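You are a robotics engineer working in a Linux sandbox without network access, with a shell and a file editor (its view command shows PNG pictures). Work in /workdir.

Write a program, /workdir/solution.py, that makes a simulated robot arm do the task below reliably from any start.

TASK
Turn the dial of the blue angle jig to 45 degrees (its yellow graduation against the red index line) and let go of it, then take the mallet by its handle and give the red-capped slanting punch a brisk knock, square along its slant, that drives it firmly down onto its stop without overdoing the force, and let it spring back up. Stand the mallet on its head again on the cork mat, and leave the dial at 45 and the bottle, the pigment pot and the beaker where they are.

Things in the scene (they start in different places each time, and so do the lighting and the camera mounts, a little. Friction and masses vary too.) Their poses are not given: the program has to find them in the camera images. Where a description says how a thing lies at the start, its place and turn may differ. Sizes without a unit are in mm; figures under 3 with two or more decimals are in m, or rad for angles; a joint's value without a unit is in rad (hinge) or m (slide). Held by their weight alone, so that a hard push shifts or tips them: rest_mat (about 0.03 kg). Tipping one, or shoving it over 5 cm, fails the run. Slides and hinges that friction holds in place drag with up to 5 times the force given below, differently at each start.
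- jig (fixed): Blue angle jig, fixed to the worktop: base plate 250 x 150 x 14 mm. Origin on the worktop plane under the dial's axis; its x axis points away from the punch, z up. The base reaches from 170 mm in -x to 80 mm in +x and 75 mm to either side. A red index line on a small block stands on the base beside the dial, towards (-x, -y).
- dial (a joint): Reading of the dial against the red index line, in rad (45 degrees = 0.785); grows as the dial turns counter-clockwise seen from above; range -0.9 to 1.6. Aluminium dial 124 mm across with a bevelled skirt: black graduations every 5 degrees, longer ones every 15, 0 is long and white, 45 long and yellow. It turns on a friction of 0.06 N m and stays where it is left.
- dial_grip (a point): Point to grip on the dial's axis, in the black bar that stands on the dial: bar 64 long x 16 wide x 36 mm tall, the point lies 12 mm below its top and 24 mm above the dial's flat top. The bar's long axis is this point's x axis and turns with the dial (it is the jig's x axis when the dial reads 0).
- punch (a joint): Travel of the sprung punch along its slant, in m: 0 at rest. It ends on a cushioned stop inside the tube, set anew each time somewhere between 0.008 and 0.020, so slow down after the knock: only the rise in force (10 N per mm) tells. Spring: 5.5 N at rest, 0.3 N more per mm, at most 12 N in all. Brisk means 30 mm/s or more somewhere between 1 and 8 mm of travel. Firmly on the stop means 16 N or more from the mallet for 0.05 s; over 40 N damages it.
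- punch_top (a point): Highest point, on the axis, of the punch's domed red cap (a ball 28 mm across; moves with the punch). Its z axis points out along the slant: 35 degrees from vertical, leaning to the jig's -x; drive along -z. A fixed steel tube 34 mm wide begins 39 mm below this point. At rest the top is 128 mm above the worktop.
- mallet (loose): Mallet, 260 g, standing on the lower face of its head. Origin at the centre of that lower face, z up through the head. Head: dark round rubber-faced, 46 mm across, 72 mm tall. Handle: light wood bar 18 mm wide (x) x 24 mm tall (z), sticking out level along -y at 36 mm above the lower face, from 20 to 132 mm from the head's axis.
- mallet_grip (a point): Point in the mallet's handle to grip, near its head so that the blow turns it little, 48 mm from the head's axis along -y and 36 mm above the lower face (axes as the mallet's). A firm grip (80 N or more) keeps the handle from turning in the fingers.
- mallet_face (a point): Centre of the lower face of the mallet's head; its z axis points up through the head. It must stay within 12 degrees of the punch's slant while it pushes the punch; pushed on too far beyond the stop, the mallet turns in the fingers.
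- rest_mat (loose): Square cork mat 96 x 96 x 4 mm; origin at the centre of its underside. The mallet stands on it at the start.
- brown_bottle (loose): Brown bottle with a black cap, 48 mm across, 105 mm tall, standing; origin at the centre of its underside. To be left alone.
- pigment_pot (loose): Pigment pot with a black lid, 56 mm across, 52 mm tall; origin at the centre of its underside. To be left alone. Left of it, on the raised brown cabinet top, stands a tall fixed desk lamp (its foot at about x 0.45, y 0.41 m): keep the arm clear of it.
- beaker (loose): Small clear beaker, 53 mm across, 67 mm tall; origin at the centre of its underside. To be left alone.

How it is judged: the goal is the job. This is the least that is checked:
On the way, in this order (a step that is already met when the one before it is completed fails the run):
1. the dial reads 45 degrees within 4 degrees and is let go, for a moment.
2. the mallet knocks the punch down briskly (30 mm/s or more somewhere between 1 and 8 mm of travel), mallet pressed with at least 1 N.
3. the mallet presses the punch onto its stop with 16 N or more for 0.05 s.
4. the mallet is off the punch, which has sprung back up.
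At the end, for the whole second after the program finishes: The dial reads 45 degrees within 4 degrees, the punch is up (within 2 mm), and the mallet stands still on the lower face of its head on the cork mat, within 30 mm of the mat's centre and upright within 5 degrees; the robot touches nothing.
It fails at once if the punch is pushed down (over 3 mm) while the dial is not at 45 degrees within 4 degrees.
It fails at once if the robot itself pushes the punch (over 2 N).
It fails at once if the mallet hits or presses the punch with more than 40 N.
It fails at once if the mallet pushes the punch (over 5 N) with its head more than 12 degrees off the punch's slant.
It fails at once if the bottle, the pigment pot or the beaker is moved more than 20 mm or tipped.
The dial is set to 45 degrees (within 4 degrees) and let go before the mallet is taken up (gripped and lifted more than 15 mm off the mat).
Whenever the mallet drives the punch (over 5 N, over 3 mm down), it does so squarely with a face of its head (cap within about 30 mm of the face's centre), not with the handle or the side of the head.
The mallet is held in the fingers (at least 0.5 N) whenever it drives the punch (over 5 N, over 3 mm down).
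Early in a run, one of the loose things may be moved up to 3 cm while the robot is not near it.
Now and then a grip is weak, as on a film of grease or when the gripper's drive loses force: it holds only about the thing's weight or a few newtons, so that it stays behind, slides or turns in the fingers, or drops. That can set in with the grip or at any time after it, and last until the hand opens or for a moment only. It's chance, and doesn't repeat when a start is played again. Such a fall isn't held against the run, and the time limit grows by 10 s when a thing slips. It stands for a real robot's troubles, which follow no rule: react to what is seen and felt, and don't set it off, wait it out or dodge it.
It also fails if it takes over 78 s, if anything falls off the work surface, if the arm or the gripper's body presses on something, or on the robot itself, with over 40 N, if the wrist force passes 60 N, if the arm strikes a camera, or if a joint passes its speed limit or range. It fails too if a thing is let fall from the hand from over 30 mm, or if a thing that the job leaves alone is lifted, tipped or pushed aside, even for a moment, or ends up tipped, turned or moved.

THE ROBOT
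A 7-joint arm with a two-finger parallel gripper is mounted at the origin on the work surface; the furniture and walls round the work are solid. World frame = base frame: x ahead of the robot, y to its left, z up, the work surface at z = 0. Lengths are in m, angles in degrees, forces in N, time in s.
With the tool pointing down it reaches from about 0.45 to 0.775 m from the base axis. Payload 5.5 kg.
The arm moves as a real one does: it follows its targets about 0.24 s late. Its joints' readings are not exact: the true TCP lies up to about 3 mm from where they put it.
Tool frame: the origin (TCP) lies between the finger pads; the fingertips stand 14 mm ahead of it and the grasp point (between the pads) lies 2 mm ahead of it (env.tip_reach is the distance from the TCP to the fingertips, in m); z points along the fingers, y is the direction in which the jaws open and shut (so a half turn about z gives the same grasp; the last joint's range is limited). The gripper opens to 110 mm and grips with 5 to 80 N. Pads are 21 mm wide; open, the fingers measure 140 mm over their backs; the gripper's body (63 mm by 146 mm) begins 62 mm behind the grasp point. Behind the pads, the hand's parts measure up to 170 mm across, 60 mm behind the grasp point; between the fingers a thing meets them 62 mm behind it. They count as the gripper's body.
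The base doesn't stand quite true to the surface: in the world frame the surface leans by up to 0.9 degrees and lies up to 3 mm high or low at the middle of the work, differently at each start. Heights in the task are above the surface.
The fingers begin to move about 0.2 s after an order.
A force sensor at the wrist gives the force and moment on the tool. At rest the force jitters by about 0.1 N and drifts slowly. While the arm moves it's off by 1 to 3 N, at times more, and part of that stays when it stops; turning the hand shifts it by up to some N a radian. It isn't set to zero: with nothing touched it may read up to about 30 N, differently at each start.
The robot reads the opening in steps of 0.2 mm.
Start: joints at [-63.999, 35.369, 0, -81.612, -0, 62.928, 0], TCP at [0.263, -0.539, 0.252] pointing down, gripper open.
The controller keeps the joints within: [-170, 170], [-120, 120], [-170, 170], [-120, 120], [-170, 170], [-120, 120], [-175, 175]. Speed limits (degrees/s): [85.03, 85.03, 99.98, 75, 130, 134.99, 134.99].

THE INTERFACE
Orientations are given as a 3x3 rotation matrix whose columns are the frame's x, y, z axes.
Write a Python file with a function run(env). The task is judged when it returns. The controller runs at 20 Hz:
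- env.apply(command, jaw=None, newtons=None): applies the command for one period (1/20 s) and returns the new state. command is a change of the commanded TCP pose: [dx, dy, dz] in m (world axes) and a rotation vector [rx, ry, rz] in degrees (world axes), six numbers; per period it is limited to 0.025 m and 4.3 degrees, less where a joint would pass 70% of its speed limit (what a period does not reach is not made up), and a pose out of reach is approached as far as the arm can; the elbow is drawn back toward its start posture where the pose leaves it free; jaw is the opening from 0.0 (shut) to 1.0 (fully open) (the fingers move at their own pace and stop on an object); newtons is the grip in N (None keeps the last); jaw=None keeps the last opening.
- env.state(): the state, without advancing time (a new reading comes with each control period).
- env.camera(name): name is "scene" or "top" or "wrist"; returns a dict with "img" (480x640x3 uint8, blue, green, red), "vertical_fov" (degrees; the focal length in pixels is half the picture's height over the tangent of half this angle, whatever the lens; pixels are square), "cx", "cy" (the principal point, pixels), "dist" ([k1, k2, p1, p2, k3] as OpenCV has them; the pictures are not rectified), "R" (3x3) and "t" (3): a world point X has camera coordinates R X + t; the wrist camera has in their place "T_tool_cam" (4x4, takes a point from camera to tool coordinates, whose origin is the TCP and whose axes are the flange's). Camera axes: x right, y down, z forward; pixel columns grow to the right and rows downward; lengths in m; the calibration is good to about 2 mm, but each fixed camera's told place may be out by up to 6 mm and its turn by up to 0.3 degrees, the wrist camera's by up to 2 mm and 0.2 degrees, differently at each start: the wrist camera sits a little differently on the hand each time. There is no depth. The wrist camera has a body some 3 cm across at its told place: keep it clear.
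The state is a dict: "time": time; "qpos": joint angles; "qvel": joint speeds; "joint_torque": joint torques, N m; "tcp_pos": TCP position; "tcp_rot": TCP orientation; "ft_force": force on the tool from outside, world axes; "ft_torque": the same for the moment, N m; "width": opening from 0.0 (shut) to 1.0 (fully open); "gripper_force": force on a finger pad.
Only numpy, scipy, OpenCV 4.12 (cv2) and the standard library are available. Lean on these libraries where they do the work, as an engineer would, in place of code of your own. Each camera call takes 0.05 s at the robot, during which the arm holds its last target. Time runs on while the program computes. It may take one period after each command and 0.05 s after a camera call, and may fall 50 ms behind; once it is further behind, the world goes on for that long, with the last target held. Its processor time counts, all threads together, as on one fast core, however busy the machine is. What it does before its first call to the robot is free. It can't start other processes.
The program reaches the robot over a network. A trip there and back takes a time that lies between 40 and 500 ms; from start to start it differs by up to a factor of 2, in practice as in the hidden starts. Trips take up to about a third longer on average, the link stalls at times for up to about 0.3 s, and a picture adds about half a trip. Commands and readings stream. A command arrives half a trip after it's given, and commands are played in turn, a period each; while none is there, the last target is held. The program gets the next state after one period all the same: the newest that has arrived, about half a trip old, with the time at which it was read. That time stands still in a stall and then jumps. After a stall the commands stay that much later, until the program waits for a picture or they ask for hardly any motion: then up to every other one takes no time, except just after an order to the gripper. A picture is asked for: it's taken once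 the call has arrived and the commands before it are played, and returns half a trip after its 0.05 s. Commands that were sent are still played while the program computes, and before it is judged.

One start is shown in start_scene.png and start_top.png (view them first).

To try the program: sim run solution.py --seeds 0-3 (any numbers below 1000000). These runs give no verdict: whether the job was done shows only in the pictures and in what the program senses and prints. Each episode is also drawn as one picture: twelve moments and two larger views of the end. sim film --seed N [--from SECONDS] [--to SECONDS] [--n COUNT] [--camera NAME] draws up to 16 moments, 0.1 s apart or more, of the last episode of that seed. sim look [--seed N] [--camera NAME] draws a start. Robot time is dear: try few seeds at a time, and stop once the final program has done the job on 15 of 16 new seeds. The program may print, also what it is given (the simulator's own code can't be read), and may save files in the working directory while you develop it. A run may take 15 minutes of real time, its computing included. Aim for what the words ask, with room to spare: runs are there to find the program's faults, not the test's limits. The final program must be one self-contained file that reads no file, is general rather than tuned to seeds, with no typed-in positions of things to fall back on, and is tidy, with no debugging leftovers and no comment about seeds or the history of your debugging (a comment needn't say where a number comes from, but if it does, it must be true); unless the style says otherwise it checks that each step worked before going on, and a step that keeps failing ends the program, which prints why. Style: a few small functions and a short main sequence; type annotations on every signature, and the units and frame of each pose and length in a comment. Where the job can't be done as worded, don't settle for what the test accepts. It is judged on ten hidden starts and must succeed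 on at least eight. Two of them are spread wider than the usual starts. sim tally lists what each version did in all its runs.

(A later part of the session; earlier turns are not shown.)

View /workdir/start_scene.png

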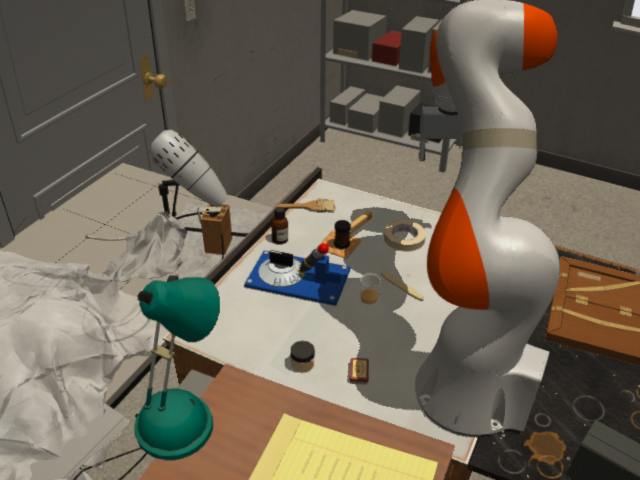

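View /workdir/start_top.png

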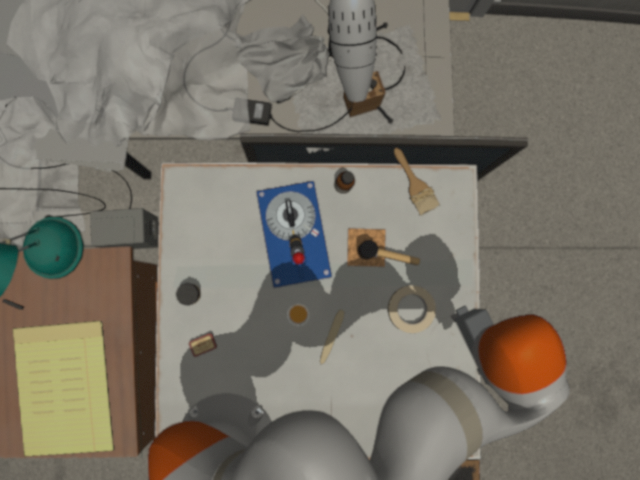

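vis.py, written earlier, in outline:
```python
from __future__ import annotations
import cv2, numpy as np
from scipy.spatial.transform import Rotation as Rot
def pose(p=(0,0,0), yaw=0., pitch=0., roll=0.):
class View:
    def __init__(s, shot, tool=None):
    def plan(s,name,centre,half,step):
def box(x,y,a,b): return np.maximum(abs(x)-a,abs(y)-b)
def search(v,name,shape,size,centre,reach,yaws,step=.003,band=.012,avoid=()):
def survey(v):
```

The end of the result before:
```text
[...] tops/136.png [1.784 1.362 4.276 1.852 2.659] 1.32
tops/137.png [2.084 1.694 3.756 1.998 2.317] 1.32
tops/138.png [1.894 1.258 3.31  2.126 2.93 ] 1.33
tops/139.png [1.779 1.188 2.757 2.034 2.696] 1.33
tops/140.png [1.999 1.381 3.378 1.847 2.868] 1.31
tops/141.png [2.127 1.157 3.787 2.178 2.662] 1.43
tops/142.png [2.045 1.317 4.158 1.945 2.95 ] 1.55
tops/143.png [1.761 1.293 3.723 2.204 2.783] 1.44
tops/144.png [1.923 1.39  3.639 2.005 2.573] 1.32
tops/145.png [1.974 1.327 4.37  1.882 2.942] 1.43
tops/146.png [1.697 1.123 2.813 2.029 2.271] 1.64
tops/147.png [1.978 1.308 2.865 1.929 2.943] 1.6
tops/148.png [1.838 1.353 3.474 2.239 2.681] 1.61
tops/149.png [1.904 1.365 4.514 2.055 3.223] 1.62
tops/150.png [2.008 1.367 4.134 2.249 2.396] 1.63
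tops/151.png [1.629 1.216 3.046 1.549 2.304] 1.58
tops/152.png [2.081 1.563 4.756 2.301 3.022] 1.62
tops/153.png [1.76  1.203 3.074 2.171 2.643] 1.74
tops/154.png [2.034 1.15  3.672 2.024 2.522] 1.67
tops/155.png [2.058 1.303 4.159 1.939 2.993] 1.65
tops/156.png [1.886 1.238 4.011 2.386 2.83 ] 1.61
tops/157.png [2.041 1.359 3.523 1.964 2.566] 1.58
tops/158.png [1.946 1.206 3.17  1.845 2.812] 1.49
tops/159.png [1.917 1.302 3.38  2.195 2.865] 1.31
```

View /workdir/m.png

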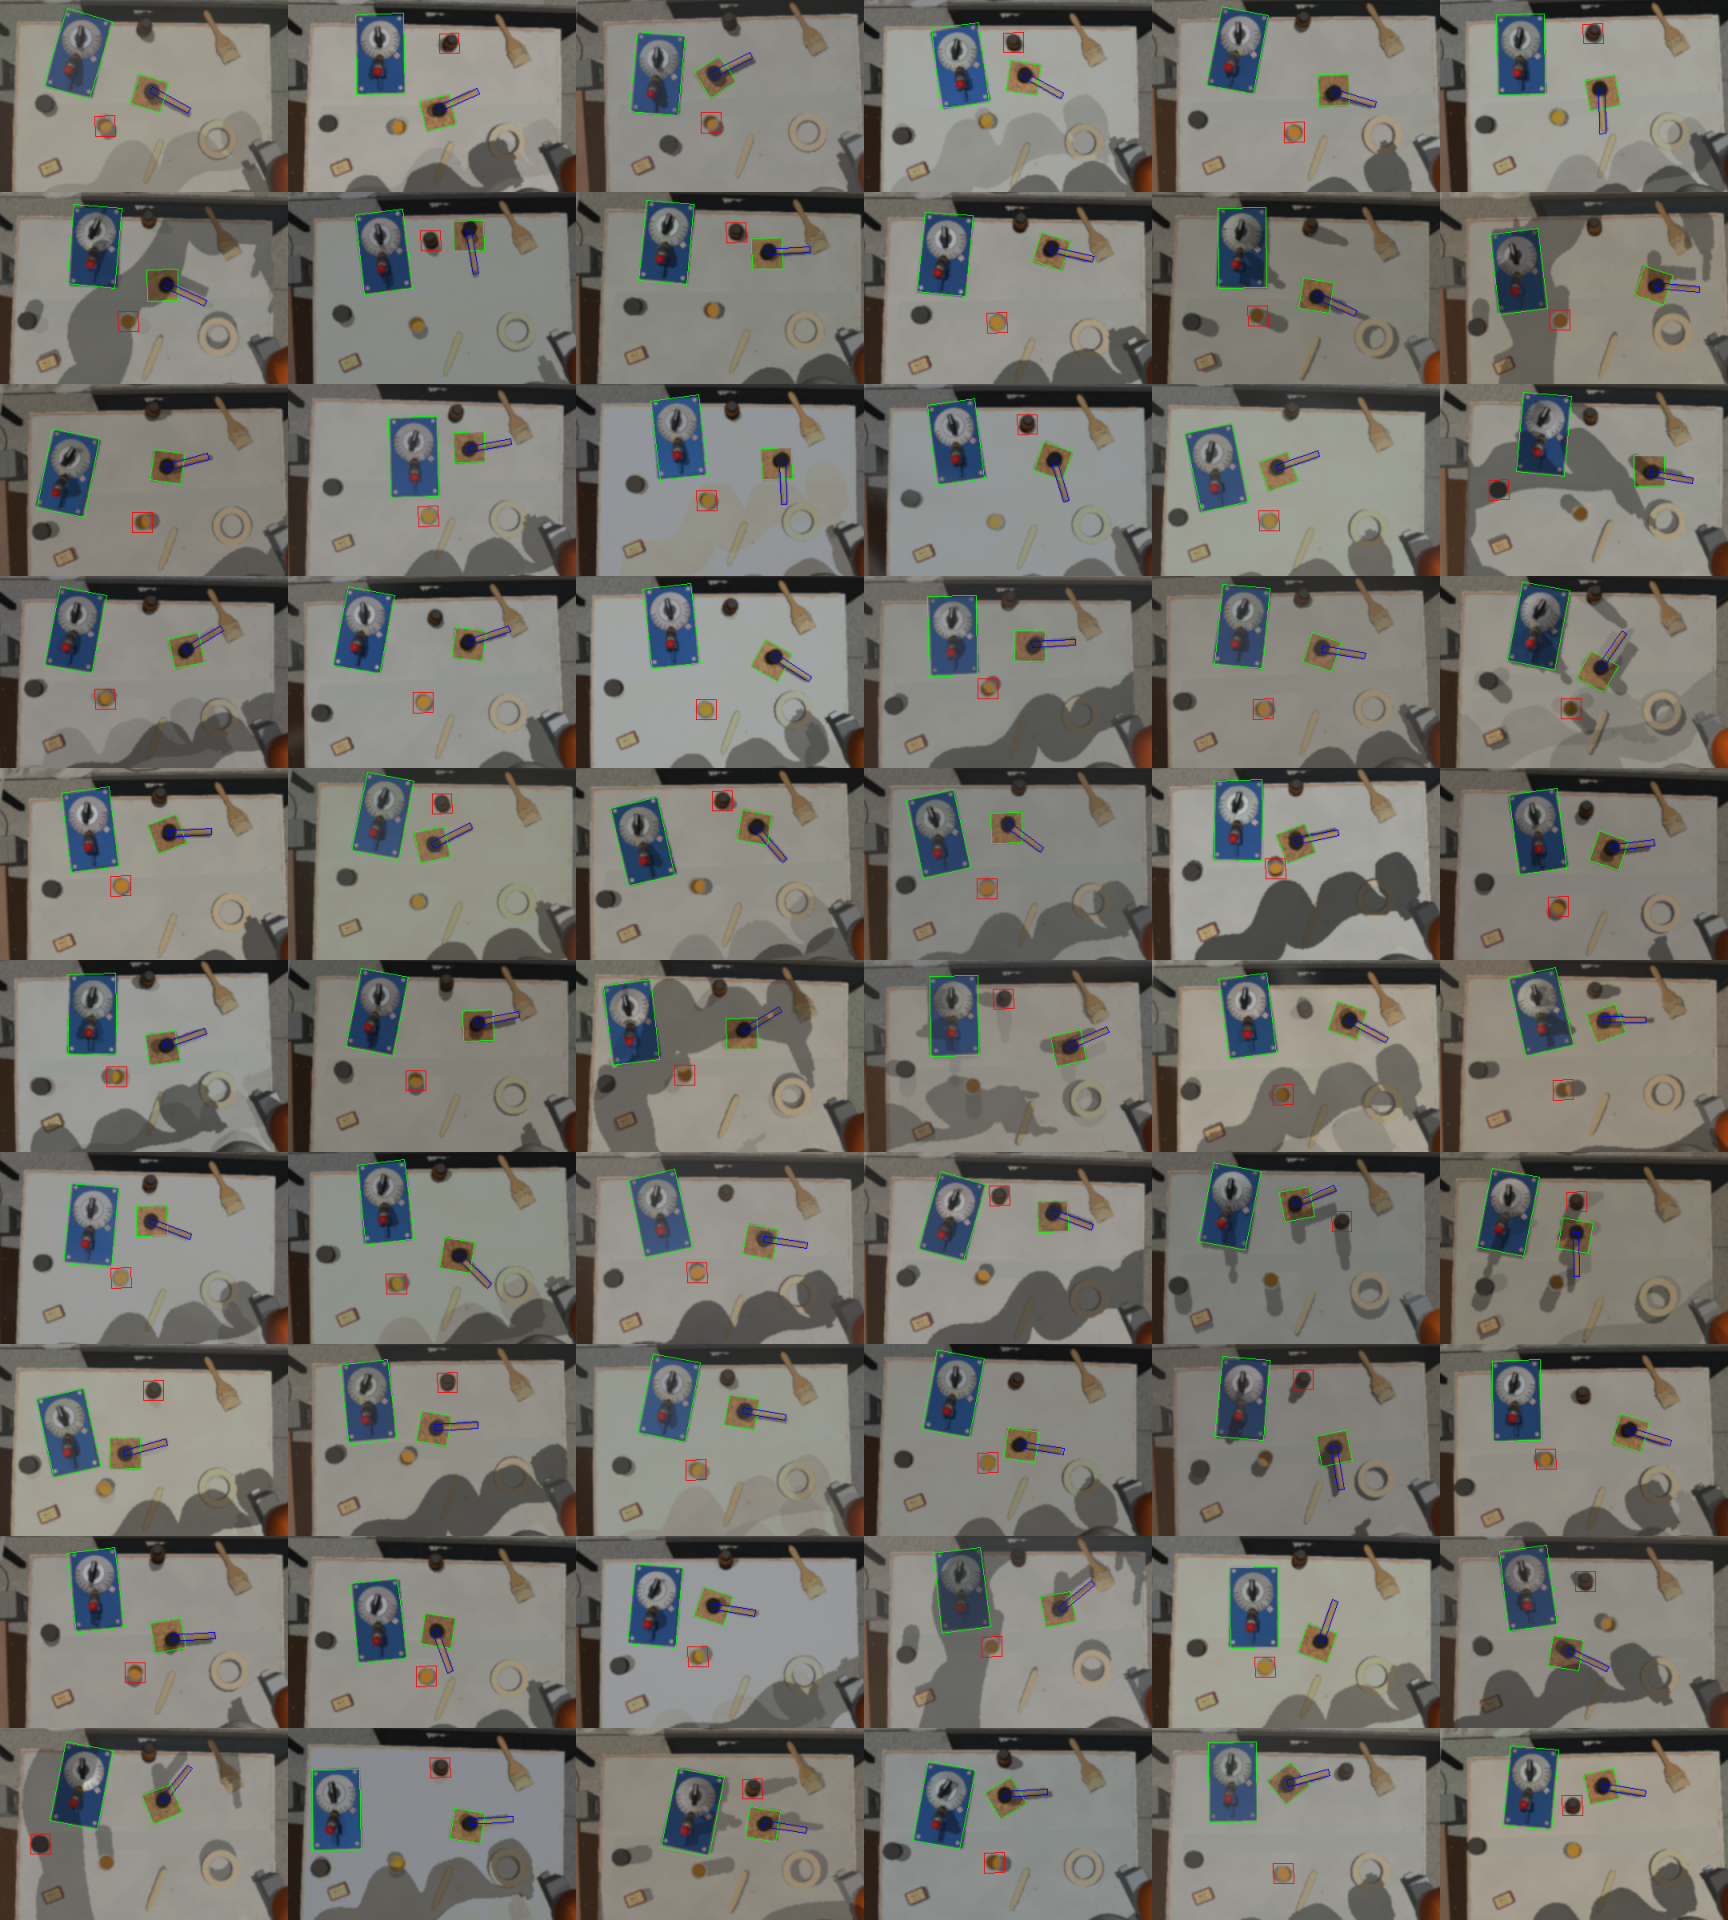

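```bash
cd /workdir; cat > reach.py <<'E'
import pickle,numpy as np
from vis import *
res=pickle.load(open('d/res.pk','rb'))
DOWN=np.diag([-1,1,-1,1.])
d=lambda T:np.linalg.norm((T@[0,0,-.2695,1])[:3]-[0,0,.36])
for i,(J,M,H,A,B) in enumerate(res):
    A=A.copy();A[2,3]=.004
    al=np.arange(0,46,1);pk=[];st=[]
    for a in al:
        G=pose((.048,0,.036),0,a)@DOWN
        pk.append(all(.43<d(pose((0,0,z))@A@G)<.805 for z in(0,.05)))
        st.append(min(d(J@pose((-.115,0,.1165),0,-35)@pose((0,0,.014+s))@G) for s in (.03,-.022))>.435)
    pk=np.array(pk);st=np.array(st)
    print(100+i,J[:2,3].round(2),'r',np.hypot(*A[:2,3]).round(2),'yaw',round(np.degrees(np.arctan2(A[1,0],A[0,0]))),'pick<=',al[pk].max() if pk.any() else None,'strike>=',al[st].min(), '' if (pk&st).any() else 'XXXX')
E
python3 reach.py
```

```text
100 [ 0.62 -0.02] r 0.51 yaw -120 pick<= 45 strike>= 16 
101 [ 0.62 -0.05] r 0.46 yaw -68 pick<= 45 strike>= 18 
102 [ 0.56 -0.02] r 0.54 yaw -64 pick<= 45 strike>= 31 
103 [ 0.58 -0.06] r 0.56 yaw -120 pick<= 45 strike>= 25 
104 [ 0.63 -0.04] r 0.55 yaw -108 pick<= 45 strike>= 16 
105 [ 0.62 -0.02] r 0.53 yaw -180 pick<= 14 strike>= 19 XXXX
106 [ 0.62 -0.07] r 0.53 yaw -116 pick<= 45 strike>= 18 
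107 [ 0.6  -0.06] r 0.69 yaw -172 pick<= 45 strike>= 21 
108 [ 0.63 -0.05] r 0.65 yaw -88 pick<= 39 strike>= 16 
109 [ 0.59 -0.02] r 0.65 yaw -104 pick<= 45 strike>= 24 
110 [ 0.61 -0.05] r 0.49 yaw -116 pick<= 45 strike>= 20 
111 [ 0.54 -0.01] r 0.62 yaw -96 pick<= 45 strike>= 35 
112 [0.51 0.01] r 0.55 yaw -76 pick<= 45 strike>= 41 
113 [ 0.56 -0.16] r 0.62 yaw -80 pick<= 43 strike>= 25 
114 [ 0.62 -0.08] r 0.64 yaw -180 pick<= 45 strike>= 16 
115 [ 0.6  -0.05] r 0.61 yaw -164 pick<= 45 strike>= 20 
116 [0.53 0.04] r 0.5 yaw -72 pick<= 45 strike>= 37 
117 [ 0.63 -0.1 ] r 0.61 yaw -100 pick<= 45 strike>= 15 
118 [ 0.62 -0.01] r 0.6 yaw -60 pick<= 37 strike>= 18 
119 [ 0.62 -0.01] r 0.62 yaw -72 pick<= 39 strike>= 18 
120 [ 0.63 -0.06] r 0.61 yaw -124 pick<= 45 strike>= 15 
121 [ 0.6  -0.04] r 0.59 yaw -88 pick<= 45 strike>= 22 
122 [ 0.63 -0.05] r 0.58 yaw -100 pick<= 45 strike>= 16 
123 [ 0.63 -0.08] r 0.52 yaw -36 pick<= 45 strike>= 15 
124 [ 0.59 -0.04] r 0.6 yaw -88 pick<= 45 strike>= 23 
125 [ 0.63 -0.07] r 0.54 yaw -64 pick<= 45 strike>= 14 
126 [0.56 0.04] r 0.63 yaw -140 pick<= 45 strike>= 31 
127 [0.58 0.01] r 0.6 yaw -128 pick<= 45 strike>= 25 
128 [ 0.62 -0.04] r 0.55 yaw -80 pick<= 45 strike>= 17 
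129 [ 0.59 -0.07] r 0.57 yaw -84 pick<= 45 strike>= 23 
130 [ 0.62 -0.05] r 0.54 yaw -72 pick<= 45 strike>= 18 
131 [ 0.62 -0.05] r 0.64 yaw -80 pick<= 37 strike>= 17 
132 [0.59 0.07] r 0.58 yaw -60 pick<= 44 strike>= 23 
133 [ 0.61 -0.05] r 0.61 yaw -68 pick<= 36 strike>= 20 
134 [ 0.61 -0.06] r 0.66 yaw -120 pick<= 45 strike>= 18 
135 [ 0.62 -0.07] r 0.61 yaw -92 pick<= 45 strike>= 13 
136 [ 0.56 -0.05] r 0.57 yaw -112 pick<= 45 strike>= 31 
137 [ 0.63 -0.07] r 0.51 yaw -136 pick<= 45 strike>= 14 
138 [ 0.59 -0.02] r 0.58 yaw -100 pick<= 45 strike>= 22 
139 [ 0.58 -0.05] r 0.64 yaw -112 pick<= 45 strike>= 25 
140 [ 0.62 -0.02] r 0.61 yaw -68 pick<= 45 strike>= 18 
141 [0.6  0.01] r 0.52 yaw -180 pick<= 10 strike>= 21 XXXX
142 [0.51 0.03] r 0.43 yaw -76 pick<= 45 strike>= 41 
143 [ 0.6  -0.01] r 0.52 yaw -88 pick<= 45 strike>= 21 
144 [ 0.62 -0.07] r 0.6 yaw -100 pick<= 45 strike>= 18 
145 [ 0.63 -0.05] r 0.49 yaw -100 pick<= 45 strike>= 15 
146 [ 0.62 -0.05] r 0.53 yaw -172 pick<= 26 strike>= 18 
147 [ 0.61 -0.01] r 0.58 yaw -108 pick<= 45 strike>= 20 
148 [ 0.62 -0.06] r 0.51 yaw -88 pick<= 45 strike>= 17 
149 [ 0.52 -0.04] r 0.49 yaw -160 pick<= 10 strike>= 38 XXXX
150 [ 0.57 -0.02] r 0.55 yaw -100 pick<= 45 strike>= 29 
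151 [ 0.62 -0.07] r 0.62 yaw -52 pick<= 30 strike>= 17 
152 [ 0.56 -0.08] r 0.5 yaw -20 pick<= 45 strike>= 28 
153 [ 0.62 -0.04] r 0.41 yaw -116 pick<= 45 strike>= 17 
154 [ 0.6  -0.03] r 0.57 yaw -40 pick<= 41 strike>= 21 
155 [0.53 0.08] r 0.55 yaw -88 pick<= 45 strike>= 34 
156 [ 0.52 -0.14] r 0.55 yaw -100 pick<= 45 strike>= 35 
157 [ 0.54 -0.02] r 0.56 yaw -88 pick<= 45 strike>= 33 
158 [ 0.62 -0.02] r 0.59 yaw -76 pick<= 45 strike>= 19 
159 [ 0.6  -0.05] r 0.61 yaw -100 pick<= 45 strike>= 22
```

```bash
cd /workdir; python3 -c "
import cv2,numpy as np,pickle,glob
o=pickle.load(open(glob.glob('d/probe*')[0],'rb'))
a=cv2.resize(o['pics'][0][0]['img'][150:400,390:580],None,fx=4,fy=4,interpolation=cv2.INTER_CUBIC)
b=cv2.resize(o['wrist']['img'][160:410,0:190],None,fx=4,fy=4,interpolation=cv2.INTER_CUBIC)
cv2.imwrite('m.png',((np.hstack([a,b])/255)**.6*255).astype(np.uint8))"
```

View /workdir/m.png

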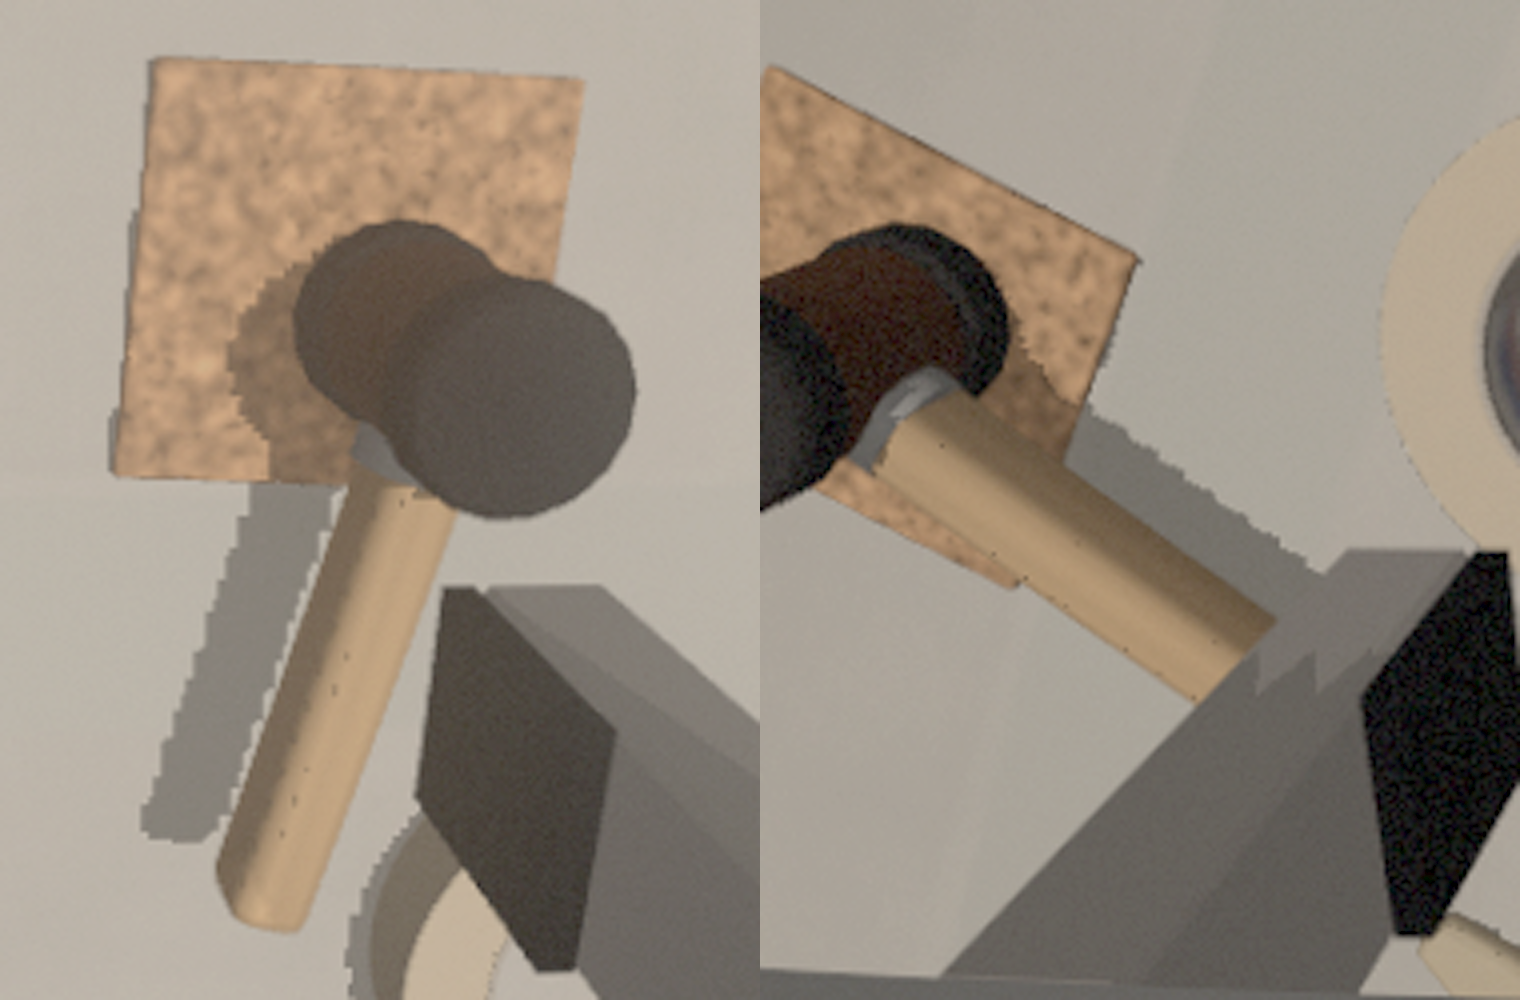

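```bash
cd /workdir; cat > solution.py <<'E'
"""Set the jig's dial to 45 degrees, knock the punch with the mallet, stand the mallet back.

Units are m, degrees, N and s. A pose is a 4x4 matrix, in the world (base) frame unless
its comment names another. Frames of the things:
  jig     on the worktop under the dial's axis, x away from the punch, z up
  mallet  centre of the head's lower face, x along the handle to its end, z through the head
  mat     centre of its underside, z up
A "grip" is the pose of the tool in the mallet's frame.
"""
from __future__ import annotations

from typing import Any, Callable, Iterable, Sequence

import cv2
import numpy as np
from scipy.ndimage import map_coordinates
from scipy.optimize import least_squares
from scipy.spatial.transform import Rotation

Array = np.ndarray
Shape = Callable[[Array, Array], Array]  # signed distance to an outline, negative inside
Part = tuple[str, Array]  # colour cue and the corners (n x 3, model frame) of a convex solid
Post = tuple[Array, float, float]  # upright cylinder: world xy, radius, height

cv2.setNumThreads(1)


class Failed(Exception):
    """A step could not be done; the message says why."""


# ---------------------------------------------------------------- geometry

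def pose(xyz: Sequence[float] = (0, 0, 0), yaw: float = 0, pitch: float = 0, roll: float = 0) -> Array:
    """Pose from a position (m) and turns about z, then y, then x (degrees)."""
    matrix = np.eye(4)
    matrix[:3, :3] = Rotation.from_euler("ZYX", [yaw, pitch, roll], degrees=True).as_matrix()
    matrix[:3, 3] = xyz
    return matrix


def up(height: float) -> Array:
    """Shift along z by `height` (m)."""
    return pose((0, 0, height))


def place(frame: Array, points: Array | Sequence[float]) -> Array:
    """Points given in `frame` (m), in the frame's parent."""
    return np.asarray(points) @ frame[:3, :3].T + frame[:3, 3]


def heading(frame: Array) -> float:
    """Direction of a frame's x axis seen from above (degrees)."""
    return float(np.degrees(np.arctan2(frame[1, 0], frame[0, 0])))


def wrap(angle: float) -> float:
    """The same angle within +-180 degrees."""
    return (angle + 180) % 360 - 180


def difference(a: Array, b: Array) -> Array:
    """Shift (m) and rotation vector (degrees) that take pose a to pose b, world axes."""
    turn = Rotation.from_matrix(b[:3, :3] @ a[:3, :3].T).as_rotvec(degrees=True)
    return np.r_[b[:3, 3] - a[:3, 3], turn]


def block(xs: Sequence[float], ys: Sequence[float], zs: Sequence[float]) -> Array:
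    """All points with the given coordinates (m)."""
    return np.array([(x, y, z) for x in xs for y in ys for z in zs])


def disc(radius: float, zs: Sequence[float]) -> Array:
    """Rim points of a cylinder on the z axis (m)."""
    return np.array([(radius * np.cos(a), radius * np.sin(a), z)
                     for a in np.radians(range(0, 360, 12)) for z in zs])


PERIOD = 0.05  # s
JAW_SPAN = 0.110  # m, full opening
DOWN = pose(pitch=180)  # tool pointing down, wrist camera on the parent's +x side
SHOULDER = np.array([0, 0, 0.36])  # m, world
WRIST = (0, 0, -0.2695)  # m, tool frame
REACH = (0.425, 0.805)  # m, shoulder to wrist, with the elbow inside its limits
MAX_TWIST = 165  # degrees between the camera's side of the hand and straight outwards

DIAL_GOAL = 45.0  # degrees
BAR_GRIP = 0.066  # m, height of the dial's grip point, jig frame
CAP = pose((-0.115, 0, 0.1165), pitch=-35) @ up(0.014)  # punch_top at rest, jig frame
MAT_TOP = 0.004  # m, mat frame
HANDLE_GRIP = (0.048, 0, 0.036)  # m, mallet frame

PLATE: list[Part] = [("blue", block((-0.17, 0.08), (-0.075, 0.075), (0.001, 0.0135)))]
STRIPE: list[Part] = [("light", block((0, 0.028), (-0.0016, 0.0016), (0.078,)))]  # on the bar's +x half
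MAT: list[Part] = [("warm", block((-0.048, 0.048), (-0.048, 0.048), (0.001, MAT_TOP)))]
MALLET: list[Part] = [
    ("dark", disc(0.023, (0.063, 0.071))),
    ("warm", np.r_[block((0.03, 0.131), (-0.009, 0.009), (0.029, 0.043)),
                   block((0.03, 0.131), (-0.0055, 0.0055), (0.0245, 0.0475))]),
    ("dark", disc(0.023, (0.001, 0.009)))]  # from top to bottom: earlier parts hide later ones
HAND = np.r_[block((-0.032, 0, 0.032), np.linspace(-0.085, 0.085, 9), (-0.058,)),  # m, tool frame: body,
             block((-0.011, 0.011), (-0.04, 0.04), (0.014, -0.02)),  # fingers,
             block((-0.092, -0.052), (-0.012, 0.028), (-0.104, -0.144))]  # camera


# ---------------------------------------------------------------- vision

class View:
    """One picture with its calibration, as log-colour cues that shadows and tints hardly change."""

    def __init__(self, shot: dict[str, Any], tool: Array) -> None:
        rows = shot["img"].shape[0]
        focal = rows / 2 / np.tan(np.radians(shot["vertical_fov"] / 2))
        self.matrix = np.array([[focal, 0, shot["cx"]], [0, focal, shot["cy"]], [0, 0, 1]])
        self.dist = np.asarray(shot["dist"], float)
        if "T_tool_cam" in shot:
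            self.from_world = np.linalg.inv(tool @ shot["T_tool_cam"])[:3]
        else:
            self.from_world = np.c_[shot["R"], shot["t"]]
        blue, green, red = cv2.split(np.log(shot["img"].astype(np.float32) + 12))
        self.cues = {"light": red, "dark": -red, "warm": red - blue, "blue": blue - red, "cork": red - green}

    def project(self, points: Array) -> Array:
        """Pixels of world points (n x 3, m)."""
        return cv2.projectPoints(place(self.from_world, points), np.zeros(3), np.zeros(3),
                                 self.matrix, self.dist)[0][:, 0]

    def overhead(self, cue: str, centre: Sequence[float], cells: int, step: float) -> Array:
        """A cue mapped onto the level plane through `centre` (world), +-cells of `step` m."""
        x, y, z = centre
        grid = np.array([[step, 0, x - cells * step], [0, step, y - cells * step], [0, 0, z], [0, 0, 1]])
        maps = cv2.initUndistortRectifyMap(self.matrix, self.dist, np.linalg.inv(self.from_world @ grid),
                                           np.eye(3), (2 * cells + 1,) * 2, cv2.CV_32FC1)
        return cv2.remap(self.cues[cue], *maps, cv2.INTER_LINEAR, borderMode=cv2.BORDER_REPLICATE)


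def rectangle(x0: float, x1: float, half_width: float) -> Shape:
    """Rectangle along the x axis (m)."""
    return lambda x, y: np.maximum(np.maximum(x0 - x, x - x1), abs(y) - half_width)


def circle(radius: float) -> Shape:
    """Circle about the origin (m)."""
    return lambda x, y: np.hypot(x, y) - radius


def search(view: View, cue: str, shape: Shape, size: float, centre: Sequence[float], span: float,
           step: float, yaws: Iterable[float] = (0,), avoid: Sequence[Post] = ()) -> Array:
    """Level pose within +-span (m) of `centre` (world) where a flat shape stands out most from its rim.

    `size` is the radius that holds the shape and its rim, `step` the grid's pitch (m).
    """
    n, m = round(size / step), round(span / step)
    plan = view.overhead(cue, centre, n + m, step)
    plan = np.clip(plan - np.median(plan), -1, 1)
    y, x = np.mgrid[-n:n + 1, -n:n + 1] * step
    spots = np.dstack(np.mgrid[-m:m + 1, -m:m + 1][::-1]) * step + centre[:2]
    free = np.all([np.linalg.norm(spots - xy, axis=2) > radius for xy, radius, _ in avoid], axis=0)

    def mean(image: Array, weights: Array) -> Array:
        return cv2.matchTemplate(image, np.float32(weights / weights.sum()), cv2.TM_CCORR)

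    best, found = -np.inf, np.eye(4)
    for yaw in yaws:
        cos, sin = np.cos(np.radians(yaw)), np.sin(np.radians(yaw))
        distance = shape(cos * x + sin * y, cos * y - sin * x)
        inside, rim = distance < 0, (distance >= 0) & (distance < 0.012)
        inner, outer = mean(plan, inside), mean(plan, rim)
        scatter = mean(plan ** 2, inside / inside.sum() + rim / rim.sum()) - (inner ** 2 + outer ** 2) / 2
        score = (inner - outer) / np.sqrt(abs(scatter) + 0.01) * free
        if score.max() > best:
            best, found = score.max(), pose((*spots.reshape(-1, 2)[score.argmax()], centre[2]), yaw)
    return found


def outline(view: View, corners: Array, frame: Array) -> tuple[Array, Array, Array]:
    """Silhouette of a convex solid at `frame`: model points (m), outward normals and hull (pixels)."""
    pixels = view.project(place(frame, corners)).astype(np.float32)
    ring = cv2.convexHull(pixels, returnPoints=False)[:, 0]
    points, normals = [], []
    for a, b in zip(ring, np.roll(ring, -1)):
        edge = pixels[b] - pixels[a]
        length = np.linalg.norm(edge)
        count = int(min(length / 6 + 1, 30))
        points += [corners[a] + (corners[b] - corners[a]) * (i + 0.5) / count for i in range(count)]
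        normals += [np.array([edge[1], -edge[0]]) / length] * count
    return np.array(points), np.array(normals), pixels[ring]


def match_edges(view: View, parts: Sequence[Part], frame: Array, radius: int) -> tuple[Array, ...]:
    """For each silhouette point: model point (m), normal, strongest edge within `radius` pixels, its weight."""
    offsets = np.arange(-radius - 2, radius + 2.1, 0.5)
    rows, hulls = [], []
    for cue, corners in parts:
        points, normals, hull = outline(view, corners, frame)
        pixels = view.project(place(frame, points))
        shown = np.array([all(cv2.pointPolygonTest(h, tuple(p), True) < -3 for h in hulls) for p in pixels])
        hulls.append(hull)
        probes = pixels[:, None] + normals[:, None] * offsets[:, None]
        profile = map_coordinates(view.cues[cue], [probes[..., 1], probes[..., 0]], order=1, mode="nearest")
        drop = cv2.filter2D(profile, -1, np.float32([[1, 2, 2, 1, 0, -1, -2, -2, -1]]) / 6)[:, 4:-4]
        peak = (drop * (1 - 0.4 * abs(offsets[4:-4]) / radius)).argmax(axis=1)
        edges = pixels + normals * offsets[4 + peak, None]
        weight = np.clip(drop.max(axis=1) / 0.08 - 0.7, 0, 1)
        rows.append((points[shown], normals[shown], edges[shown], weight[shown]))
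    return tuple(np.concatenate(column) for column in zip(*rows))


def fit(view: View, parts: Sequence[Part], frame: Array, free: Sequence[int],
        radii: Sequence[int] = (16, 10, 6, 3)) -> tuple[Array, float]:
    """Refine a model's pose on the picture's edges; also the share of its outline that was seen there.

    `free` picks what may change among the model's own x, y, z, yaw, pitch, roll.
    """
    def moved(values: Array) -> Array:
        change = np.zeros(6)
        change[list(free)] = values
        return frame @ pose(change[:3] / 1000, *change[3:])

    def misses(values: Array) -> Array:
        return ((view.project(place(moved(values), points)) - edges) * normals).sum(axis=1)

    still = np.zeros(len(free))
    for radius in radii:
        points, normals, edges, weight = match_edges(view, parts, frame, radius)
        frame = moved(least_squares(lambda v: np.r_[weight * misses(v), 0.1 * v], still,
                                    loss="cauchy", f_scale=radius / 4, max_nfev=8).x)
    return frame, float(np.mean((abs(misses(still)) < 2) & (weight > 0.3)))


def spot_jig(view: View) -> Array:
    """Rough pose of the jig, from anywhere in the arm's working area."""
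    def plate(x: Array, y: Array) -> Array:
        return np.maximum(rectangle(-0.17, 0.08, 0.075)(x, y), -circle(0.062)(x, y))
    return up(-0.014) @ search(view, "blue", plate, 0.2, (*WORK_CENTRE, 0.014), WORK_SPAN, 0.008, range(0, 360, 6))


def spot_mat(view: View, centre: Sequence[float], span: float) -> Array:
    """Rough pose of the mat within +-span (m) of `centre` (world xy)."""
    return up(-MAT_TOP) @ search(view, "cork", rectangle(-0.048, 0.048, 0.048), 0.085,
                                 (*centre, MAT_TOP), span, 0.004, range(0, 90, 6))


def spot_mallet(view: View, centre: Sequence[float]) -> Array:
    """Rough pose of the standing mallet near `centre` (world xy)."""
    head = search(view, "dark", circle(0.025), 0.04, (*centre, 0.04), 0.05, 0.002)
    return up(-0.036) @ search(view, "warm", rectangle(0.058, 0.132, 0.009), 0.15,
                               head[:3, 3], 0.003, 0.003, range(0, 360, 3))


def spot_obstacles(view: View, jig: Array, mat: Array) -> list[Post]:
    """The jig, the beaker, and the two dark round things, each taken to be as tall as the bottle."""
    posts = [(jig[:2, 3], 0.062, 0.078), (place(jig, (-0.1, 0, 0))[:2], 0.04, 0.13)]
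    for cue, level, height in ("dark", 0.06, 0.105), ("dark", 0.06, 0.105), ("warm", 0.01, 0.067):
        taken = [(xy, radius + 0.04, 0.0) for xy, radius, _ in posts] + [(mat[:2, 3], 0.065, 0.0)]
        found = search(view, cue, circle(0.025), 0.04, (*WORK_CENTRE, level), WORK_SPAN, 0.004, avoid=taken)
        posts.append((found[:2, 3], 0.028, height))
    return posts


WORK_CENTRE, WORK_SPAN = (0.5, -0.15), 0.3  # m, world: the square of worktop that is searched


# ---------------------------------------------------------------- the arm

def twist(tool: Array) -> float:
    """Turn of the hand's camera side away from straight outwards (degrees); about minus the last joint."""
    x, y, _ = place(tool, WRIST)
    return wrap(heading(tool @ DOWN) - np.degrees(np.arctan2(y, x)))


def stretch(tool: Array) -> float:
    """Distance from the shoulder to the wrist (m)."""
    return float(np.linalg.norm(place(tool, WRIST) - SHOULDER))


def within_reach(tool: Array) -> Array:
    """The tool pose, shifted level towards or away from the base as far as the elbow needs."""
    x, y, z = place(tool, WRIST) - SHOULDER
    scale = np.sqrt(np.clip(stretch(tool), *REACH) ** 2 - z ** 2) / np.hypot(x, y) - 1
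    return pose((x * scale, y * scale, 0)) @ tool


def coordinates(tool: Array) -> Array:
    """World position (m), yaw, pitch, roll (degrees), the yaw unwound as the last joint has to turn."""
    yaw, pitch, roll = Rotation.from_matrix((tool @ DOWN)[:3, :3]).as_euler("ZYX", degrees=True)
    x, y, _ = place(tool, WRIST)
    outwards = np.degrees(np.arctan2(y, x))
    return np.r_[tool[:3, 3], outwards + wrap(yaw - outwards), pitch, roll]


class Arm:
    """Streams commands to the robot and keeps track of the commanded tool pose."""

    def __init__(self, env: Any) -> None:
        self.env = env
        self.state = env.state()
        self.target = self.tool

    @property
    def tool(self) -> Array:
        """Measured tool pose."""
        return np.r_[np.c_[self.state["tcp_rot"], self.state["tcp_pos"]], [[0, 0, 0, 1]]]

    @property
    def opening(self) -> float:
        """Measured gap between the pads (m)."""
        return self.state["width"] * JAW_SPAN

    def step(self, target: Array | None = None) -> None:
        """Command a tool pose for one period, or hold the last one."""
        target = self.target if target is None else target
        self.state = self.env.apply(difference(self.target, target))
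        self.target = target

    def glide(self, goal: Array, speed: float = 0.3) -> None:
        """Send a smooth straight move at a mean `speed` (m/s) without waiting for its end."""
        start, change = coordinates(self.target), coordinates(goal) - coordinates(self.target)
        distance, angle = np.linalg.norm(change[:3]), np.linalg.norm(change[3:])
        duration = max(distance / speed, angle / 55, 2 * np.sqrt(distance), 0.2)
        for share in (1 - np.cos(np.linspace(0, np.pi, int(duration / PERIOD) + 2)[1:])) / 2:
            now = start + share * change
            self.step(within_reach(pose(now[:3], *now[3:]) @ DOWN))

    def settle(self) -> None:
        """Wait until the arm has arrived, or has come to rest somewhere else."""
        since = self.state["time"]
        while not self.arrived():
            self.step()
            waited = self.state["time"] - since
            if waited > 2.5 or (waited > 0.9 and abs(self.state["qvel"]).max() < 0.5):
                return

    def arrived(self, slack: float = 1.0) -> bool:
        """Whether the tool is within `slack` times 1 mm and 0.4 degrees of its target."""
        error = difference(self.tool, self.target)
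        return np.linalg.norm(error[:3]) < 0.001 * slack and np.linalg.norm(error[3:]) < 0.4 * slack

    def move(self, goal: Array, speed: float = 0.3) -> None:
        """Go to a tool pose through free space, making up what the joints' speed limits cut off."""
        for _ in range(3):
            self.glide(goal, speed)
            self.settle()
            if self.arrived(1.5):
                return
            self.target = self.tool
        raise Failed(f"the arm does not reach {goal[:3, 3].round(3)}")

    def jaws(self, opening: float, newtons: float, wait: bool = True) -> None:
        """Order an opening (m) and a grip force, and wait until the fingers have stopped."""
        self.state = self.env.apply(np.zeros(6), jaw=opening / JAW_SPAN, newtons=newtons)
        since, before = self.state["time"], self.opening
        changed, last = since, before
        while wait and self.state["time"] - changed < (0.15 if abs(last - before) > 0.002 else 1.2):
            self.step()
            if abs(self.opening - last) > 0.0003:
                changed, last = self.state["time"], self.opening

    def force(self, periods: int = 4) -> Array:
        """Mean wrist force (N, world axes, not zeroed) while holding still."""
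        readings = []
        for _ in range(periods):
            self.step()
            readings.append(self.state["ft_force"])
        return np.mean(readings, axis=0)

    def look(self, camera: str = "wrist") -> View:
        """Take a picture."""
        shot = self.env.camera(camera)
        self.state = self.env.state()
        return View(shot, self.tool)


# ---------------------------------------------------------------- the dial

def read_jig(arm: Arm, jig: Array) -> tuple[Array, float]:
    """Look at the jig from above: its pose and the dial's reading (degrees)."""
    for _ in range(3):
        arm.move(jig @ pose((-0.05, 0, 0.2)) @ DOWN)
        view = arm.look()
        jig, plate_seen = fit(view, PLATE, jig, (0, 1, 2, 3), (30, 20, 10, 5, 3))
        stripe = search(view, "light", rectangle(0, 0.028, 0.0016), 0.032, place(jig, (0, 0, 0.078)),
                        0.002, 0.001, heading(jig) + np.arange(-54, 95, 3))
        bar, stripe_seen = fit(view, STRIPE, up(-0.078) @ stripe, (0, 1, 3), (4, 3))
        print("jig", jig[:3, 3], heading(jig), plate_seen, stripe_seen, bar[:3, 3] - jig[:3, 3], wrap(heading(bar) - heading(jig)))
        if plate_seen > 0.5 and stripe_seen > 0.6:
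            return jig, wrap(heading(bar) - heading(jig))
    raise Failed("the jig and its dial cannot be made out")


def turn_dial(arm: Arm, jig: Array, reading: float) -> None:
    """Take the dial's bar, turn it from `reading` to the goal (degrees), let go and back off."""
    start, end = (jig @ pose((0, 0, BAR_GRIP + 0.002), yaw) @ DOWN for yaw in (reading, DIAL_GOAL))
    arm.jaws(0.042, 10, wait=False)
    arm.glide(up(0.06) @ start)
    arm.move(start)
    arm.jaws(0, 10)
    arm.force()
    arm.jaws(0, 22, wait=False)
    arm.glide(end)
    arm.settle()
    arm.jaws(0.042, 20)
    arm.glide(up(0.09) @ end)


def set_dial(arm: Arm, jig: Array) -> Array:
    """Turn the dial until it is seen to read the goal; returns the jig's measured pose."""
    for _ in range(4):
        jig, reading = read_jig(arm, jig)
        if abs(reading - DIAL_GOAL) < 2:
            return jig
        turn_dial(arm, jig, reading)
    raise Failed("the dial does not stay at 45 degrees")


# ---------------------------------------------------------------- the mallet

def handle_grip(lean: float) -> Array:
    """Grip with the hand leaning by `lean` degrees towards the handle's end."""
    return pose(HANDLE_GRIP, pitch=lean) @ up(0.002) @ DOWN


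def room(tool: Array, posts: Sequence[Post] = ()) -> float:
    """Smallest margin (m) of a tool pose to the arm's limits and to the obstacles."""
    hand = place(tool, HAND)
    gaps = [np.maximum(np.linalg.norm(hand[:, :2] - xy, axis=1) - radius, hand[:, 2] - height).min()
            for xy, radius, height in posts]
    return min(stretch(tool) - REACH[0], REACH[1] - stretch(tool), (MAX_TWIST - abs(twist(tool))) / 500, *gaps)


def choose_lean(mallet: Array, jig: Array, posts: Sequence[Post]) -> tuple[float, float]:
    """The margin (m) and lean (degrees) of the grip that best suits both the pick-up and the knock."""
    def margin(lean: float) -> float:
        grip = handle_grip(lean)
        return min(room(mallet @ grip, posts), room(jig @ CAP @ up(0.02) @ grip), 0.03)
    lean = max(range(12, 44, 2), key=margin)
    return margin(lean), lean


def read_mallet(arm: Arm, mallet: Array) -> tuple[Array, Array]:
    """Look at the standing mallet from above: its pose and the mat's."""
    for _ in range(3):
        over = mallet @ pose((0.02, 0, 0.17))
        arm.move(over @ DOWN)
        view = arm.look()
        mallet, seen = fit(view, MALLET, spot_mallet(view, mallet[:2, 3]), (0, 1, 2, 3))
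        mat, mat_seen = fit(view, MAT, spot_mat(view, mallet[:2, 3], 0.05), (0, 1, 2, 3))
        print("mallet", mallet[:3, 3], heading(mallet), seen, mat[:3, 3], mat_seen)
        if seen > 0.4 and mat_seen > 0.4:
            return mallet, mat
    raise Failed("the mallet cannot be made out on its mat")


def pick_up(arm: Arm, tool: Array) -> None:
    arm.jaws(0.046, 80, wait=False)
    arm.move(up(0.06) @ tool)
    arm.move(tool)
    arm.force()
    arm.jaws(0, 80)
    arm.force()
    arm.look()
    arm.move(up(0.03) @ tool)
    arm.force()
    arm.look()


def knock(arm: Arm, touching: Array, axis: Array) -> None:
    def at(depth: float) -> Array:
        return pose(-depth * axis) @ touching

    def feel() -> tuple[float, float]:
        return (touching[:3, 3] - arm.state["tcp_pos"]) @ axis, (arm.state["ft_force"] - zero) @ axis

    zero = arm.force()
    sent = -0.012
    depth, force = feel()
    while force < 4:
        if depth > 0.012:
            raise Failed("no cap")
        sent = min(sent + 0.0005, depth + 0.004)
        arm.step(at(sent))
        depth, force = feel()
    contact = depth
    print("contact", contact, force, arm.state["time"])
    arm.move(at(contact - 0.010))
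    zero = arm.force()
    for sent in np.linspace(contact - 0.010, contact + 0.008, 4)[1:]:
        arm.step(at(sent))
    arm.force(12)
    since, firm = arm.state["time"], 0
    while firm < 6 and arm.state["time"] - since < 12:
        depth, force = feel()
        sent = max(sent, min(sent + 0.0003, depth + (25 - force) / 10000))
        arm.step(at(sent))
        firm = firm + 1 if force > 19 else 0
    print("pressed", depth - contact, force, arm.state["time"])
    arm.move(at(contact - 0.02))
    arm.look()


def run(env: Any) -> None:
    arm = Arm(env)
    top = arm.look("top")
    jig, mat = spot_jig(top), spot_mat(top, WORK_CENTRE, WORK_SPAN)
    mallet, posts = spot_mallet(top, mat[:2, 3]), spot_obstacles(top, jig, mat)
    jig = set_dial(arm, jig)
    mallet, mat = read_mallet(arm, mallet)
    margin, lean = choose_lean(mallet, jig, posts)
    print("lean", margin, lean, arm.state["time"])
    grip = handle_grip(lean)
    pick_up(arm, mallet @ grip)
    arm.glide(up(0.15) @ mallet @ grip)
    arm.glide(jig @ CAP @ up(0.05) @ grip)
    arm.move(jig @ CAP @ up(0.012) @ grip)
    arm.look()
    knock(arm, jig @ CAP @ grip, (jig @ CAP)[:3, 2])
    arm.glide(jig @ CAP @ up(0.05) @ grip)
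    rest = pose((*mat[:2, 3], mallet[2, 3]), heading(mallet))
    arm.glide(up(0.15) @ rest @ grip)
    arm.move(up(0.015) @ rest @ grip)
    arm.look()
    arm.move(rest @ grip, 0.02)
    arm.force()
    arm.jaws(0.046, 40)
    arm.glide(up(0.1) @ rest @ grip)
    arm.jaws(0.11, 40, wait=False)
    read_mallet(arm, rest)
E
cat > wrap.py <<'E'


_run = run
class _Env:
    def __init__(s, env): s.e=env; s.log=[]; s.pics=[]; s.tip_reach=env.tip_reach; s.arm=None
    def state(s): return s.e.state()
    def apply(s, c, jaw=None, newtons=None):
        import sys
        st=s.e.apply(c, jaw=jaw, newtons=newtons); f=sys._getframe(1); names=[]
        while f and len(names)<6: names.append(f.f_code.co_name); f=f.f_back
        s.log.append((np.array(c),jaw,newtons,st,[n for n in names if n not in('step','run','_run')])); return st
    def camera(s, n):
        c=s.e.camera(n); s.pics.append((n,c,s.e.state())); return c
def run(env):
    import pickle,time,traceback
    np.set_printoptions(precision=4,suppress=True,linewidth=150)
    e=_Env(env); name=f'd/log_{time.time_ns()//1000%10**11}.pk'; print(name)
    try: _run(e)
    except Exception: print(traceback.format_exc()[-600:])
    finally: pickle.dump((e.log,e.pics),open(name,'wb'))
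E
cat > go.sh <<'E'
#!/bin/bash
cat solution.py wrap.py > dev.py
sim run dev.py --seeds $1 | tee out.txt
awk '/^seed [0-9]+:/{s=$2; sub(":","",s)} /d\/log_/{system("mv " $1 " d/s" s ".pk")}' out.txt
E
chmod +x go.sh; cat > t1.py <<'E'
from solution import *
import pickle,glob,time
np.set_printoptions(precision=4,suppress=True,linewidth=150)
o=pickle.load(open(glob.glob('d/probe*')[0],'rb'))
T=lambda s:np.r_[np.c_[s['tcp_rot'],s['tcp_pos']],[[0,0,0,1]]]
top=View(o['top'],None);t=time.time()
jig,mat=spot_jig(top),spot_mat(top,WORK_CENTRE,WORK_SPAN);m=spot_mallet(top,mat[:2,3]);print(spot_obstacles(top,jig,mat),time.time()-t)
print(jig[:3,3],heading(jig),m[:3,3],heading(m))
for i in (1,2,3):
    view=View(o['pics'][i][0],T(o['pics'][i][1]));t=time.time()
    j,s=fit(view,PLATE,jig,(0,1,2,3),(30,20,10,5,3))
    stripe = search(view, "light", rectangle(0, 0.028, 0.0016), 0.032, place(j, (0, 0, 0.078)),0.002, 0.001, heading(j) + np.arange(-54, 95, 3))
    bar,ss = fit(view, STRIPE, up(-0.078) @ stripe, (0, 1, 3), (4, 3))
    print(j[:3,3],heading(j),s,bar[:3,3],heading(bar)-heading(j),ss,time.time()-t)
view=View(o['pics'][0][0],T(o['pics'][0][1]));t=time.time()
m0=spot_mallet(view,m[:2,3]);m1,s=fit(view,MALLET,m0,(0,1,2,3));a,ss=fit(view,MAT,spot_mat(view,m1[:2,3],.05),(0,1,2,3))
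print(m0[:3,3],m1[:3,3],heading(m1),s,a[:3,3],ss,time.time()-t)
E
python3 t1.py
```

```text
[(array([0.62 , 0.002]), 0.062, 0.078), (array([ 0.5222, -0.0188]), 0.04, 0.13), (array([0.336, 0.11 ]), 0.028, 0.105), (array([ 0.62 , -0.202]), 0.028, 0.105), (array([ 0.396, -0.138]), 0.028, 0.067)] 1.6158361434936523
[0.62  0.002 0.   ] 12.0 [ 0.49  -0.383  0.004] 165.0
[ 0.6276 -0.0014 -0.0045] 13.0078839199255 0.8559322033898306 [ 0.6279 -0.0013 -0.0045] 8.998343178218754 0.9444444444444444 0.5074858665466309
[ 0.6273 -0.001  -0.0033] 13.057509744649096 0.9333333333333333 [ 0.6294 -0.0002 -0.0033] 9.429586799991775 0.9523809523809523 0.5094702243804932
[ 0.6249 -0.0032 -0.0036] 13.071825396786538 0.9105691056910569 [ 0.6254 -0.0037 -0.0036] 9.972873353883001 0.9444444444444444 0.5002167224884033
[ 0.487 -0.398  0.004] [ 0.495  -0.3859  0.0023] 167.88689305038451 0.9322033898305084 [ 0.5017 -0.3764 -0.002 ] 0.7808219178082192 1.7297701835632324
```

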